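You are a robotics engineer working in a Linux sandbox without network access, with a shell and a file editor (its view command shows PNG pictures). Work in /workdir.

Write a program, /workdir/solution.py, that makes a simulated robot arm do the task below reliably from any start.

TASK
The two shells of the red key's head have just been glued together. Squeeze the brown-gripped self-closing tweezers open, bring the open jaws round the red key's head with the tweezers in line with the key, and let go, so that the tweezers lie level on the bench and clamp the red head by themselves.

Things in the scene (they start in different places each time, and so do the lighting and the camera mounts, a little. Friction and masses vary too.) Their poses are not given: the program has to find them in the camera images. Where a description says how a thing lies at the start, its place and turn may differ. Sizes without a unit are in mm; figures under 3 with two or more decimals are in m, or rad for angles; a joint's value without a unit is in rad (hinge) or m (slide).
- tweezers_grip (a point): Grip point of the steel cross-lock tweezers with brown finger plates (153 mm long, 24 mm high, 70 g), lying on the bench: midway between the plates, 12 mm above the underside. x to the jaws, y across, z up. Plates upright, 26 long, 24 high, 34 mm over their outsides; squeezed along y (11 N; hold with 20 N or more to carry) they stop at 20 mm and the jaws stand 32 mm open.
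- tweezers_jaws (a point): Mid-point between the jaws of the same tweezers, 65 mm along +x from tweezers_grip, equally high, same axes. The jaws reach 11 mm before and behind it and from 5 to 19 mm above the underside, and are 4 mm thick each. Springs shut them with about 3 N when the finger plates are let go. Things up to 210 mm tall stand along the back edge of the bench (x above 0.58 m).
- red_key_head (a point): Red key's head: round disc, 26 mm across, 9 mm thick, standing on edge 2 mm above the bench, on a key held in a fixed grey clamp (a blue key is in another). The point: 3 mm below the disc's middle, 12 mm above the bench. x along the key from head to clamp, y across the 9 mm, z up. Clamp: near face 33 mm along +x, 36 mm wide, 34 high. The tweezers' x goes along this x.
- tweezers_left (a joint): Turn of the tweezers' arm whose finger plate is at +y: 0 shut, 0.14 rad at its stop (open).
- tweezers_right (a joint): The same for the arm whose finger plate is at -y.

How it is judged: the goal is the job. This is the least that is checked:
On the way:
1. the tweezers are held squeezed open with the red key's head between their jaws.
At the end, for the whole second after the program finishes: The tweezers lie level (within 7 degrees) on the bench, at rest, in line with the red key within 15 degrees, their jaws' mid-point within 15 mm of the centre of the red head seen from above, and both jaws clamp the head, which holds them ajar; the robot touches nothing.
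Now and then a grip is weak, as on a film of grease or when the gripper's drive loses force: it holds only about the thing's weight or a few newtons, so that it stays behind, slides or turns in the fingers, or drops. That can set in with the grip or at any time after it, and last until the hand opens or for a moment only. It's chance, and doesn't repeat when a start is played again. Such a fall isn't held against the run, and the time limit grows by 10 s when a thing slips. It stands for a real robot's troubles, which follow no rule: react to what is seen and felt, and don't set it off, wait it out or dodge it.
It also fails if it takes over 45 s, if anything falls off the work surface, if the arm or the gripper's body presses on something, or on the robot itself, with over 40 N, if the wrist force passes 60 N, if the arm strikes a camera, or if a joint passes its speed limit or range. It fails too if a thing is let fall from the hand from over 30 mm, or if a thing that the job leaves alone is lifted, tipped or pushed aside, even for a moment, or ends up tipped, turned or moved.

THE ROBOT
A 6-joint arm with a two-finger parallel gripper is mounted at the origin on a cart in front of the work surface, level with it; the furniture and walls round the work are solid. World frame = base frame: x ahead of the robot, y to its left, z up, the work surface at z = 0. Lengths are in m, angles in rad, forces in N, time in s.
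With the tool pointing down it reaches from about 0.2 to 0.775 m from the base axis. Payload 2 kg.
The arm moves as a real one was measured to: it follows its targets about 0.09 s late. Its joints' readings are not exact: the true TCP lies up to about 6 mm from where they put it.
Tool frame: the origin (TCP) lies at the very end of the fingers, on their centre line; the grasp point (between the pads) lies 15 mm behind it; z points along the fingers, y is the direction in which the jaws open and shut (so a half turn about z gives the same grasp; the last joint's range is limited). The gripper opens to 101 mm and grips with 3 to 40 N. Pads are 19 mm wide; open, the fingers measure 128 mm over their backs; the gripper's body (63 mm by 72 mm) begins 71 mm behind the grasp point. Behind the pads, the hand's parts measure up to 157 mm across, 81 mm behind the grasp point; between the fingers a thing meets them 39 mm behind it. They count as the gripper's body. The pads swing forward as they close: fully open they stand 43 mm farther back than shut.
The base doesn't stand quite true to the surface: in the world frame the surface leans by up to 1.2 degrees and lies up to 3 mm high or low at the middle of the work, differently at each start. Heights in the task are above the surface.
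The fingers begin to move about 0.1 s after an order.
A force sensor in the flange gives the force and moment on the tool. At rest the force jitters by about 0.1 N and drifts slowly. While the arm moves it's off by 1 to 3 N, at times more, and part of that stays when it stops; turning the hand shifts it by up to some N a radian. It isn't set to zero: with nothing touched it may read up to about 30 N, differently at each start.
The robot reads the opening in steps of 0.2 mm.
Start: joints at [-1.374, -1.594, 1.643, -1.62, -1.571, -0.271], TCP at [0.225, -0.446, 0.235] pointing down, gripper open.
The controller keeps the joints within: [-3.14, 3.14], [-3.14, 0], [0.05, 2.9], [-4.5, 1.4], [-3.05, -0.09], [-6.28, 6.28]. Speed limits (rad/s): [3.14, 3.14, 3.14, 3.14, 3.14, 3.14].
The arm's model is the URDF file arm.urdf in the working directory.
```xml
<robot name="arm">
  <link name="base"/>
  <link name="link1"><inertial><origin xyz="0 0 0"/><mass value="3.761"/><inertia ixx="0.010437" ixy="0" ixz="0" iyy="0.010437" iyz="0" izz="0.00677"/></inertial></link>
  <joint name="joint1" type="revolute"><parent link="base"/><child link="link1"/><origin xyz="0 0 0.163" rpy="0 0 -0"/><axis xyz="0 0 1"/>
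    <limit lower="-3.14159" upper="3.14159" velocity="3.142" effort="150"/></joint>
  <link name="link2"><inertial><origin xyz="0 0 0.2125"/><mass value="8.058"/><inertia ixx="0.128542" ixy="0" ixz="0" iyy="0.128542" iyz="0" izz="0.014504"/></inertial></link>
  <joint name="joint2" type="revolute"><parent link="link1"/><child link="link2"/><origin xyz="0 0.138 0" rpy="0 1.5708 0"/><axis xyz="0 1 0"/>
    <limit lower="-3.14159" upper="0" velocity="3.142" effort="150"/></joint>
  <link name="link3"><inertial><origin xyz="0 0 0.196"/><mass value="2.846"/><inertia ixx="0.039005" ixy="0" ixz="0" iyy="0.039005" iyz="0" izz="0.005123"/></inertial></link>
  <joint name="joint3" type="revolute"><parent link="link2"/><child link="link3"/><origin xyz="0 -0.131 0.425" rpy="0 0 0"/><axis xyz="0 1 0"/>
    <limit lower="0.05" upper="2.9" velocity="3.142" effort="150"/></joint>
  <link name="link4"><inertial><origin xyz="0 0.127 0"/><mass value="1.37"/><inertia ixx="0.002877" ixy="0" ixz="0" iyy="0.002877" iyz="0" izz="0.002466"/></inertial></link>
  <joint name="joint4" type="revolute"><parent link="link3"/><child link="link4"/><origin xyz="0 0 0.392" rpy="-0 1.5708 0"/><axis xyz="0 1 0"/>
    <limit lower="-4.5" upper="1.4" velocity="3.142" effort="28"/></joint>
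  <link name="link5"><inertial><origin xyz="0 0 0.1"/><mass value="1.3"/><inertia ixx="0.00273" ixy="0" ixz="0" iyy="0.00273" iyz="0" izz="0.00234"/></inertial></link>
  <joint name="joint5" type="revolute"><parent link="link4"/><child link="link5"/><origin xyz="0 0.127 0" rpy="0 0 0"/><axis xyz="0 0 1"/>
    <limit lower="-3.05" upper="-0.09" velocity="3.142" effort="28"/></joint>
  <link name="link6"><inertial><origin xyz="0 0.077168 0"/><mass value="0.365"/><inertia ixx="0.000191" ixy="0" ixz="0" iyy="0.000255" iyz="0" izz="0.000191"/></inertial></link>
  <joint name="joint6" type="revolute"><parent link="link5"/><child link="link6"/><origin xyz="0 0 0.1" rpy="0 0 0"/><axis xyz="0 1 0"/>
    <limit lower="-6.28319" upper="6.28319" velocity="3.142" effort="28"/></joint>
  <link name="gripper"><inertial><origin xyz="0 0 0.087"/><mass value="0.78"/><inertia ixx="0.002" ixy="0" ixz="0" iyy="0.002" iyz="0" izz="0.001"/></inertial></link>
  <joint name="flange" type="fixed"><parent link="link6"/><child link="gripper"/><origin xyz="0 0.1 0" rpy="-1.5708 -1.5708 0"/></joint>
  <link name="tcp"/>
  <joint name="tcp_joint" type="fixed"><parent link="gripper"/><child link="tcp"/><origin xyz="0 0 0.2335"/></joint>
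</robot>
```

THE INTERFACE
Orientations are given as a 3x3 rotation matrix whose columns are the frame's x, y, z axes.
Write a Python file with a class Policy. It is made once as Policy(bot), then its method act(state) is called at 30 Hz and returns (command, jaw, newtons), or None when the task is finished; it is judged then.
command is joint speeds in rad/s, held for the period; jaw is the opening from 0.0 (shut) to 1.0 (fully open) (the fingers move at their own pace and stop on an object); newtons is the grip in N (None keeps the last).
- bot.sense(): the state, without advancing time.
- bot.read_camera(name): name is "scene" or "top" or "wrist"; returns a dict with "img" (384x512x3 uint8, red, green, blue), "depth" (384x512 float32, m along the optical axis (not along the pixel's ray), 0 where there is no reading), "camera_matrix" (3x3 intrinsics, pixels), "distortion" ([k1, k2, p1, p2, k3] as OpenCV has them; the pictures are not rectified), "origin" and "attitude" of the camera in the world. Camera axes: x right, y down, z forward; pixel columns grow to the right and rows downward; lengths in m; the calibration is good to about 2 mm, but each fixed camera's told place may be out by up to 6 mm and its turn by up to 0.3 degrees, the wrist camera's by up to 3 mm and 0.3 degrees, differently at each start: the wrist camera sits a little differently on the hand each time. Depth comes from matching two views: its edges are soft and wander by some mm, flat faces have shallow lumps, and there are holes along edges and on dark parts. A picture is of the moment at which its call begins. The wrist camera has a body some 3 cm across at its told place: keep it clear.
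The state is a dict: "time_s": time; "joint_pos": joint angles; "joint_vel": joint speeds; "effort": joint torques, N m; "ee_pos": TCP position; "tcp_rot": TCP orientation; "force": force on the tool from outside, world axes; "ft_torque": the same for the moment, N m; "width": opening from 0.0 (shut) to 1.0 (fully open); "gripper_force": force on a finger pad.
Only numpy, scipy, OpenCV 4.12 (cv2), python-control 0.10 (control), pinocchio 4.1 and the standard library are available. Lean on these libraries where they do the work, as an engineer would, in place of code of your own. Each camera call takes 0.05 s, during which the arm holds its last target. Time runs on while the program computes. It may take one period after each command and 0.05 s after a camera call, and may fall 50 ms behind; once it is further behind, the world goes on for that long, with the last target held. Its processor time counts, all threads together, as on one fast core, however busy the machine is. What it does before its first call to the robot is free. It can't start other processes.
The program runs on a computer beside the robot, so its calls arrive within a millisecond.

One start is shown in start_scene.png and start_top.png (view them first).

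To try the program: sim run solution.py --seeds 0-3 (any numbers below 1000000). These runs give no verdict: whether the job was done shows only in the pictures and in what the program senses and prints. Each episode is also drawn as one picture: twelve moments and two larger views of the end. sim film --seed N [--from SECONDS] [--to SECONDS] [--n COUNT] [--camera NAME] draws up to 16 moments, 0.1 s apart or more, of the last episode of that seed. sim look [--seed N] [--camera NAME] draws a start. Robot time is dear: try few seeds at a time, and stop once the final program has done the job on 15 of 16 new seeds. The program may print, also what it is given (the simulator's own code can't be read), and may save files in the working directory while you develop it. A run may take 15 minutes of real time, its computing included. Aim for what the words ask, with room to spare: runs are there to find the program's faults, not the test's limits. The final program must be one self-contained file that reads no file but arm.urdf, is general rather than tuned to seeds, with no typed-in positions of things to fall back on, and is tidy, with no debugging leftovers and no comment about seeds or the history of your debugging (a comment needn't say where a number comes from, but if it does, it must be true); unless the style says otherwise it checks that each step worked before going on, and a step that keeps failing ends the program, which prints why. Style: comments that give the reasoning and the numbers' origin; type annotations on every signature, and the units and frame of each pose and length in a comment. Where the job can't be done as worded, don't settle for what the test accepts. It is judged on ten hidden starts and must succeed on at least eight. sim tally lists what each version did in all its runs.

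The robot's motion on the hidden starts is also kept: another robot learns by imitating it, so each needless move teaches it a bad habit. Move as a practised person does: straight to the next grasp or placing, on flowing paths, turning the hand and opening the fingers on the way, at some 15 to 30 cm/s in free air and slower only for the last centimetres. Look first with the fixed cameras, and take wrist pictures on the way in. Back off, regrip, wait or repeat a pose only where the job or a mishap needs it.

View /workdir/start_scene.png

View /workdir/start_top.png

```bash
cd /workdir; ls -la; sim --help; sim run --help; sim look --help; sim film --help; nproc; python3 -c "import matplotlib; print(matplotlib.__version__)"
```

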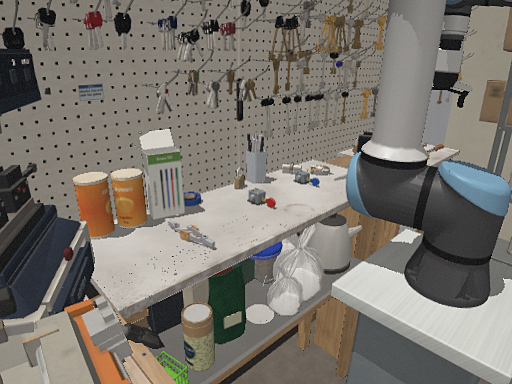

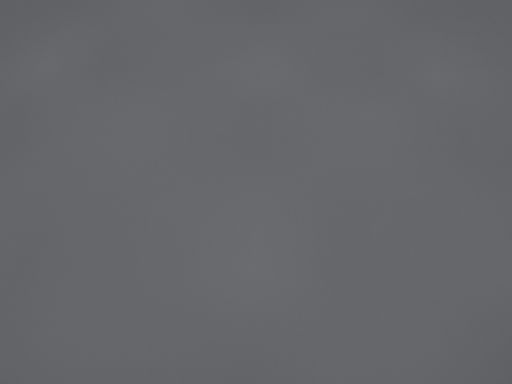

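```text
total 528
drwxr-xr-x  3 agent agent   4096 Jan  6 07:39 .
drwxr-xr-x 23 root  root    4096 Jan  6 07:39 ..
-rw-r--r--  1 agent agent   2854 Jan  1  1970 arm.urdf
drwxr-xr-x  2 agent agent   4096 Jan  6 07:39 pics
-rw-r--r--  1 agent agent 358632 Jan  1  1970 start_scene.png
-rw-r--r--  1 agent agent 161296 Jan  1  1970 start_top.png
usage: sim [-h] {run,look,film,tally} ...

positional arguments:
  {run,look,film,tally}

options:
  -h, --help            show this help message and exit
usage: sim run [-h] [--seeds SEEDS] [--film] program

positional arguments:
  program

options:
  -h, --help     show this help message and exit
  --seeds SEEDS
  --film
usage: sim look [-h] [--seed SEED] [--camera CAMERA]

options:
  -h, --help       show this help message and exit
  --seed SEED
  --camera CAMERA
usage: sim film [-h] [--seed SEED] [--from START] [--to STOP] [--n N]
                [--camera CAMERA]

options:
  -h, --help       show this help message and exit
  --seed SEED
  --from START
  --to STOP
  --n N
  --camera CAMERA
4
3.11.2
```

```bash
cd /workdir; for s in 1 2; do for c in scene top wrist; do sim look --seed $s --camera $c; done; done; ls pics
cat > probe.py <<'E'
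import numpy as np, pickle, time
class Policy:
    def __init__(s,bot):
        s.bot=bot
        d={c:bot.read_camera(c) for c in ('scene','top','wrist')}
        d['state']=bot.sense()
        print(d['state'])
        for c in ('scene','top','wrist'):
            print(c,{k:v for k,v in d[c].items() if k not in('img','depth')}, (d[c]['depth']>0).mean())
        pickle.dump(d,open('data/p%d.pkl'%(time.time()*1000),'wb'))
    def act(s,st): return None
E
mkdir -p data; sim run probe.py --seeds 0-3; ls data
```

```text
picture: /workdir/pics/look_1.png
picture: /workdir/pics/look_2.png
picture: /workdir/pics/look_3.png
picture: /workdir/pics/look_4.png
picture: /workdir/pics/look_5.png
picture: /workdir/pics/look_6.png
look_1.png
look_2.png
look_3.png
look_4.png
look_5.png
look_6.png
seed 0: ran (1.45 s)
  peaks (forces smoothed over 0.04 s; joint_speed as a share of its limit): {'wrist_N': 0.02, 'joint_speed': 0.0}
  printed:
    {'time_s': 0.15, 'joint_pos': array([-1.374336, -1.593888,  1.643388, -1.6203  , -1.5708  , -0.271284]), 'joint_vel': array([-5.85568601e-05,  5.53424490e-04, -1.25126478e-03, -5.29392964e-04,
           -1.87833664e-04, -8.08484609e-04]), 'effort': array([-2.04148030e-01, -2.08155932e+01, -2.25255505e+01, -2.40607029e+00,
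           -1.87702471e-03,  2.55936967e-03]), 'ee_pos': array([ 0.22545004, -0.44628526,  0.23499399]), 'tcp_rot': array([[ 4.50874048e-01, -8.92587583e-01, -2.88554020e-06],
           [-8.92587583e-01, -4.50874048e-01, -4.31955197e-06],
           [ 2.55456326e-06,  4.52317124e-06, -1.00000000e+00]]), 'force': array([  6.33596809,  11.7925454 , -19.62037713]), 'ft_torque': array([ 0.34983615, -0.02780717,  0.11198315]), 'gripper_force': 0.0, 'width': 1.0006746031746032}
    scene {'camera_matrix': array([[342.19490223,   0.        , 253.6597152 ],
           [  0.        , 342.19490223, 190.00207723],
           [  0.        ,   0.        ,   1.        ]]), 'distortion': array([-0.08508059,  0.        ,  0.        ,  0.        ,  0.        ]), 'origin': array([-0.12116045,  0.59505667,  0.39741434]), 'attitude': array([[-0.7085836 , -0.26855356,  0.65252453],
           [-0.70488265,  0.31185493, -0.63709258],
           [-0.03239951, -0.91138658, -0.41027403]])} 0.9035135904947916
    top {'camera_matrix': array([[476.51997878,   0.        , 255.19101005],
           [  0.        , 476.51997878, 198.99921721],
           [  0.        ,   0.        ,   1.        ]]), 'distortion': array([-0.02267467,  0.        ,  0.        ,  0.        ,  0.        ]), 'origin': array([-0.33677464, -0.01101166,  1.07355234]), 'attitude': array([[ 0.09151907, -0.77889454,  0.62044142],
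           [-0.99577581, -0.06695072,  0.06283418],
           [-0.0074022 , -0.62357108, -0.78173161]])} 0.6011962890625
    wrist {'camera_matrix': array([[315.95247116,   0.        , 252.31809314],
           [  0.        , 315.95247116, 192.14095436],
           [  0.        ,   0.        ,   1.        ]]), 'distortion': array([0.01836751, 0.        , 0.        , 0.        , 0.        ]), 'origin': array([ 0.28175937, -0.52711539,  0.40781011]), 'attitude': array([[-8.92523714e-01, -4.07946314e-01, -1.92305032e-01],
           [-4.51000412e-01,  8.07110541e-01,  3.81013390e-01],
           [-2.21589346e-04,  4.26793134e-01, -9.04349253e-01]])} 0.9382731119791666
seed 1: ran (1.45 s)
  peaks (forces smoothed over 0.04 s; joint_speed as a share of its limit): {'wrist_N': 0.03, 'joint_speed': 0.0}
  printed:
    {'time_s': 0.15, 'joint_pos': array([-1.374324, -1.593912,  1.643388, -1.6203  , -1.570812, -0.271308]), 'joint_vel': array([ 0.00035472, -0.00058572, -0.00069896, -0.00029562,  0.00050992,
            0.00126149]), 'effort': array([ 3.19918365e-01, -2.11709838e+01, -2.25014191e+01, -2.38528676e+00,
            3.53869191e-02,  1.56647446e-03]), 'ee_pos': array([ 0.22545113, -0.44628164,  0.23500555]), 'tcp_rot': array([[ 4.50906181e-01, -8.92571351e-01, -9.96956626e-06],
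           [-8.92571350e-01, -4.50906181e-01, -3.02003872e-05],
           [ 2.24606613e-05,  2.25160905e-05, -9.99999999e-01]]), 'force': array([  1.67462075, -11.53953597,  -5.02315885]), 'ft_torque': array([ 0.03622696,  0.00611208, -0.00873006]), 'gripper_force': 0.0, 'width': 1.0006746031746032}
    scene {'camera_matrix': array([[342.19490223,   0.        , 253.6597152 ],
           [  0.        , 342.19490223, 190.00207723],
           [  0.        ,   0.        ,   1.        ]]), 'distortion': array([-0.08508059,  0.        ,  0.        ,  0.        ,  0.        ]), 'origin': array([-0.09857662,  0.61826315,  0.39988591]), 'attitude': array([[-0.67749591, -0.31132441,  0.66639058],
           [-0.73549139,  0.27789043, -0.6179234 ],
           [ 0.00719107, -0.90876511, -0.41724606]])} 0.8988800048828125
    top {'camera_matrix': array([[476.51997878,   0.        , 255.19101005],
           [  0.        , 476.51997878, 198.99921721],
           [  0.        ,   0.        ,   1.        ]]), 'distortion': array([-0.02267467,  0.        ,  0.        ,  0.        ,  0.        ]), 'origin': array([-0.3195953 , -0.00857498,  1.07995068]), 'attitude': array([[ 0.0638341 , -0.80401878,  0.59116749],
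           [-0.99784469, -0.04239729,  0.05008444],
           [-0.01520493, -0.59309043, -0.80499226]])} 0.4762064615885417
    wrist {'camera_matrix': array([[315.95247116,   0.        , 252.31809314],
           [  0.        , 315.95247116, 192.14095436],
           [  0.        ,   0.        ,   1.        ]]), 'distortion': array([0.01836751, 0.        , 0.        , 0.        , 0.        ]), 'origin': array([ 0.28176178, -0.52711431,  0.40780923]), 'attitude': array([[-8.92523760e-01, -4.07946240e-01, -1.92304975e-01],
           [-4.51000320e-01,  8.07110520e-01,  3.81013543e-01],
           [-2.21673964e-04,  4.26793245e-01, -9.04349201e-01]])} 0.9418741861979166
seed 2: ran (1.45 s)
  peaks (forces smoothed over 0.04 s; joint_speed as a share of its limit): {'wrist_N': 0.04, 'joint_speed': 0.0}
  printed:
    {'time_s': 0.15, 'joint_pos': array([-1.374312, -1.593912,  1.643376, -1.620312, -1.5708  , -0.271296]), 'joint_vel': array([-0.00028703,  0.00040625,  0.00013486,  0.00014929,  0.00079659,
            0.00041216]), 'effort': array([-3.30408592e-01, -2.07324482e+01, -2.25316984e+01, -2.40511658e+00,
           -8.65832031e-03, -1.89934205e-03]), 'ee_pos': array([ 0.22546202, -0.44628624,  0.23501264]), 'tcp_rot': array([[ 4.50906181e-01, -8.92571351e-01,  6.48524425e-06],
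           [-8.92571349e-01, -4.50906181e-01, -5.13960520e-05],
           [ 4.87988803e-05,  1.73862543e-05, -9.99999999e-01]]), 'force': array([ -0.56489172,  -4.04955296, -16.7975597 ]), 'ft_torque': array([ 0.13017391, -0.24214839,  0.05641845]), 'gripper_force': 0.0, 'width': 1.0006746031746032}
    scene {'camera_matrix': array([[342.19490223,   0.        , 253.6597152 ],
           [  0.        , 342.19490223, 190.00207723],
           [  0.        ,   0.        ,   1.        ]]), 'distortion': array([-0.08508059,  0.        ,  0.        ,  0.        ,  0.        ]), 'origin': array([-0.12736716,  0.59360545,  0.40190486]), 'attitude': array([[-0.68800967, -0.29721937,  0.66204481],
           [-0.7256223 ,  0.2952306 , -0.62153936],
           [-0.01072235, -0.90801957, -0.41879051]])} 0.8974151611328125
    top {'camera_matrix': array([[476.51997878,   0.        , 255.19101005],
           [  0.        , 476.51997878, 198.99921721],
           [  0.        ,   0.        ,   1.        ]]), 'distortion': array([-0.02267467,  0.        ,  0.        ,  0.        ,  0.        ]), 'origin': array([-0.35494388, -0.03244437,  1.09104962]), 'attitude': array([[ 0.0712543 , -0.78637622,  0.6136247 ],
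           [-0.99691585, -0.03586115,  0.06980518],
           [-0.03288785, -0.61670611, -0.78650618]])} 0.2981669108072917
    wrist {'camera_matrix': array([[315.95247116,   0.        , 252.31809314],
           [  0.        , 315.95247116, 192.14095436],
           [  0.        ,   0.        ,   1.        ]]), 'distortion': array([0.01836751, 0.        , 0.        , 0.        , 0.        ]), 'origin': array([ 0.28176112, -0.5271141 ,  0.40781018]), 'attitude': array([[-8.92523724e-01, -4.07946278e-01, -1.92305061e-01],
           [-4.51000391e-01,  8.07110539e-01,  3.81013418e-01],
           [-2.21564171e-04,  4.26793173e-01, -9.04349235e-01]])} 0.9414011637369791
seed 3: ran (1.45 s)
  peaks (forces smoothed over 0.04 s; joint_speed as a share of its limit): {'wrist_N': 0.02, 'joint_speed': 0.0}
  printed:
    {'time_s': 0.15, 'joint_pos': array([-1.374276, -1.593912,  1.643412, -1.620312, -1.570812, -0.271308]), 'joint_vel': array([ 0.00040222,  0.00067131,  0.0008303 , -0.00088099,  0.00241163,
            0.00049209]), 'effort': array([-4.59944691e-01, -2.11968954e+01, -2.24997332e+01, -2.38618359e+00,
           -3.90295291e-02, -4.04973104e-03]), 'ee_pos': array([ 0.22547168, -0.44626644,  0.23499495]), 'tcp_rot': array([[ 4.50949024e-01, -8.92549706e-01, -1.23112105e-05],
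           [-8.92549706e-01, -4.50949024e-01, -1.84318423e-05],
           [ 1.08996071e-05,  1.93001886e-05, -1.00000000e+00]]), 'force': array([5.6530133 , 0.20848712, 0.92997732]), 'ft_torque': array([-0.00863922, -0.06370317,  0.05457918]), 'gripper_force': 0.0, 'width': 1.0006746031746032}
    scene {'camera_matrix': array([[342.19490223,   0.        , 253.6597152 ],
           [  0.        , 342.19490223, 190.00207723],
           [  0.        ,   0.        ,   1.        ]]), 'distortion': array([-0.08508059,  0.        ,  0.        ,  0.        ,  0.        ]), 'origin': array([-0.12425317,  0.60854644,  0.39052243]), 'attitude': array([[-0.67411429, -0.29419736,  0.67750855],
           [-0.73861351,  0.26294185, -0.62073478],
           [ 0.00447318, -0.91886315, -0.394551  ]])} 0.8973439534505209
    top {'camera_matrix': array([[476.51997878,   0.        , 255.19101005],
           [  0.        , 476.51997878, 198.99921721],
           [  0.        ,   0.        ,   1.        ]]), 'distortion': array([-0.02267467,  0.        ,  0.        ,  0.        ,  0.        ]), 'origin': array([-0.35730646, -0.02392454,  1.07160899]), 'attitude': array([[ 0.0956287 , -0.77719612,  0.62194963],
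           [-0.99537937, -0.0692231 ,  0.06654384],
           [-0.00866433, -0.62543933, -0.7802247 ]])} 0.4918568929036458
    wrist {'camera_matrix': array([[315.95247116,   0.        , 252.31809314],
           [  0.        , 315.95247116, 192.14095436],
           [  0.        ,   0.        ,   1.        ]]), 'distortion': array([0.01836751, 0.        , 0.        , 0.        , 0.        ]), 'origin': array([ 0.28175995, -0.5271156 ,  0.40780932]), 'attitude': array([[-8.92523774e-01, -4.07946260e-01, -1.92304867e-01],
           [-4.51000292e-01,  8.07110601e-01,  3.81013405e-01],
           [-2.21696407e-04,  4.26793073e-01, -9.04349282e-01]])} 0.9373881022135416
4 run
p1799221240550.pkl
p1799221240683.pkl
p1799221241735.pkl
p1799221241853.pkl
```

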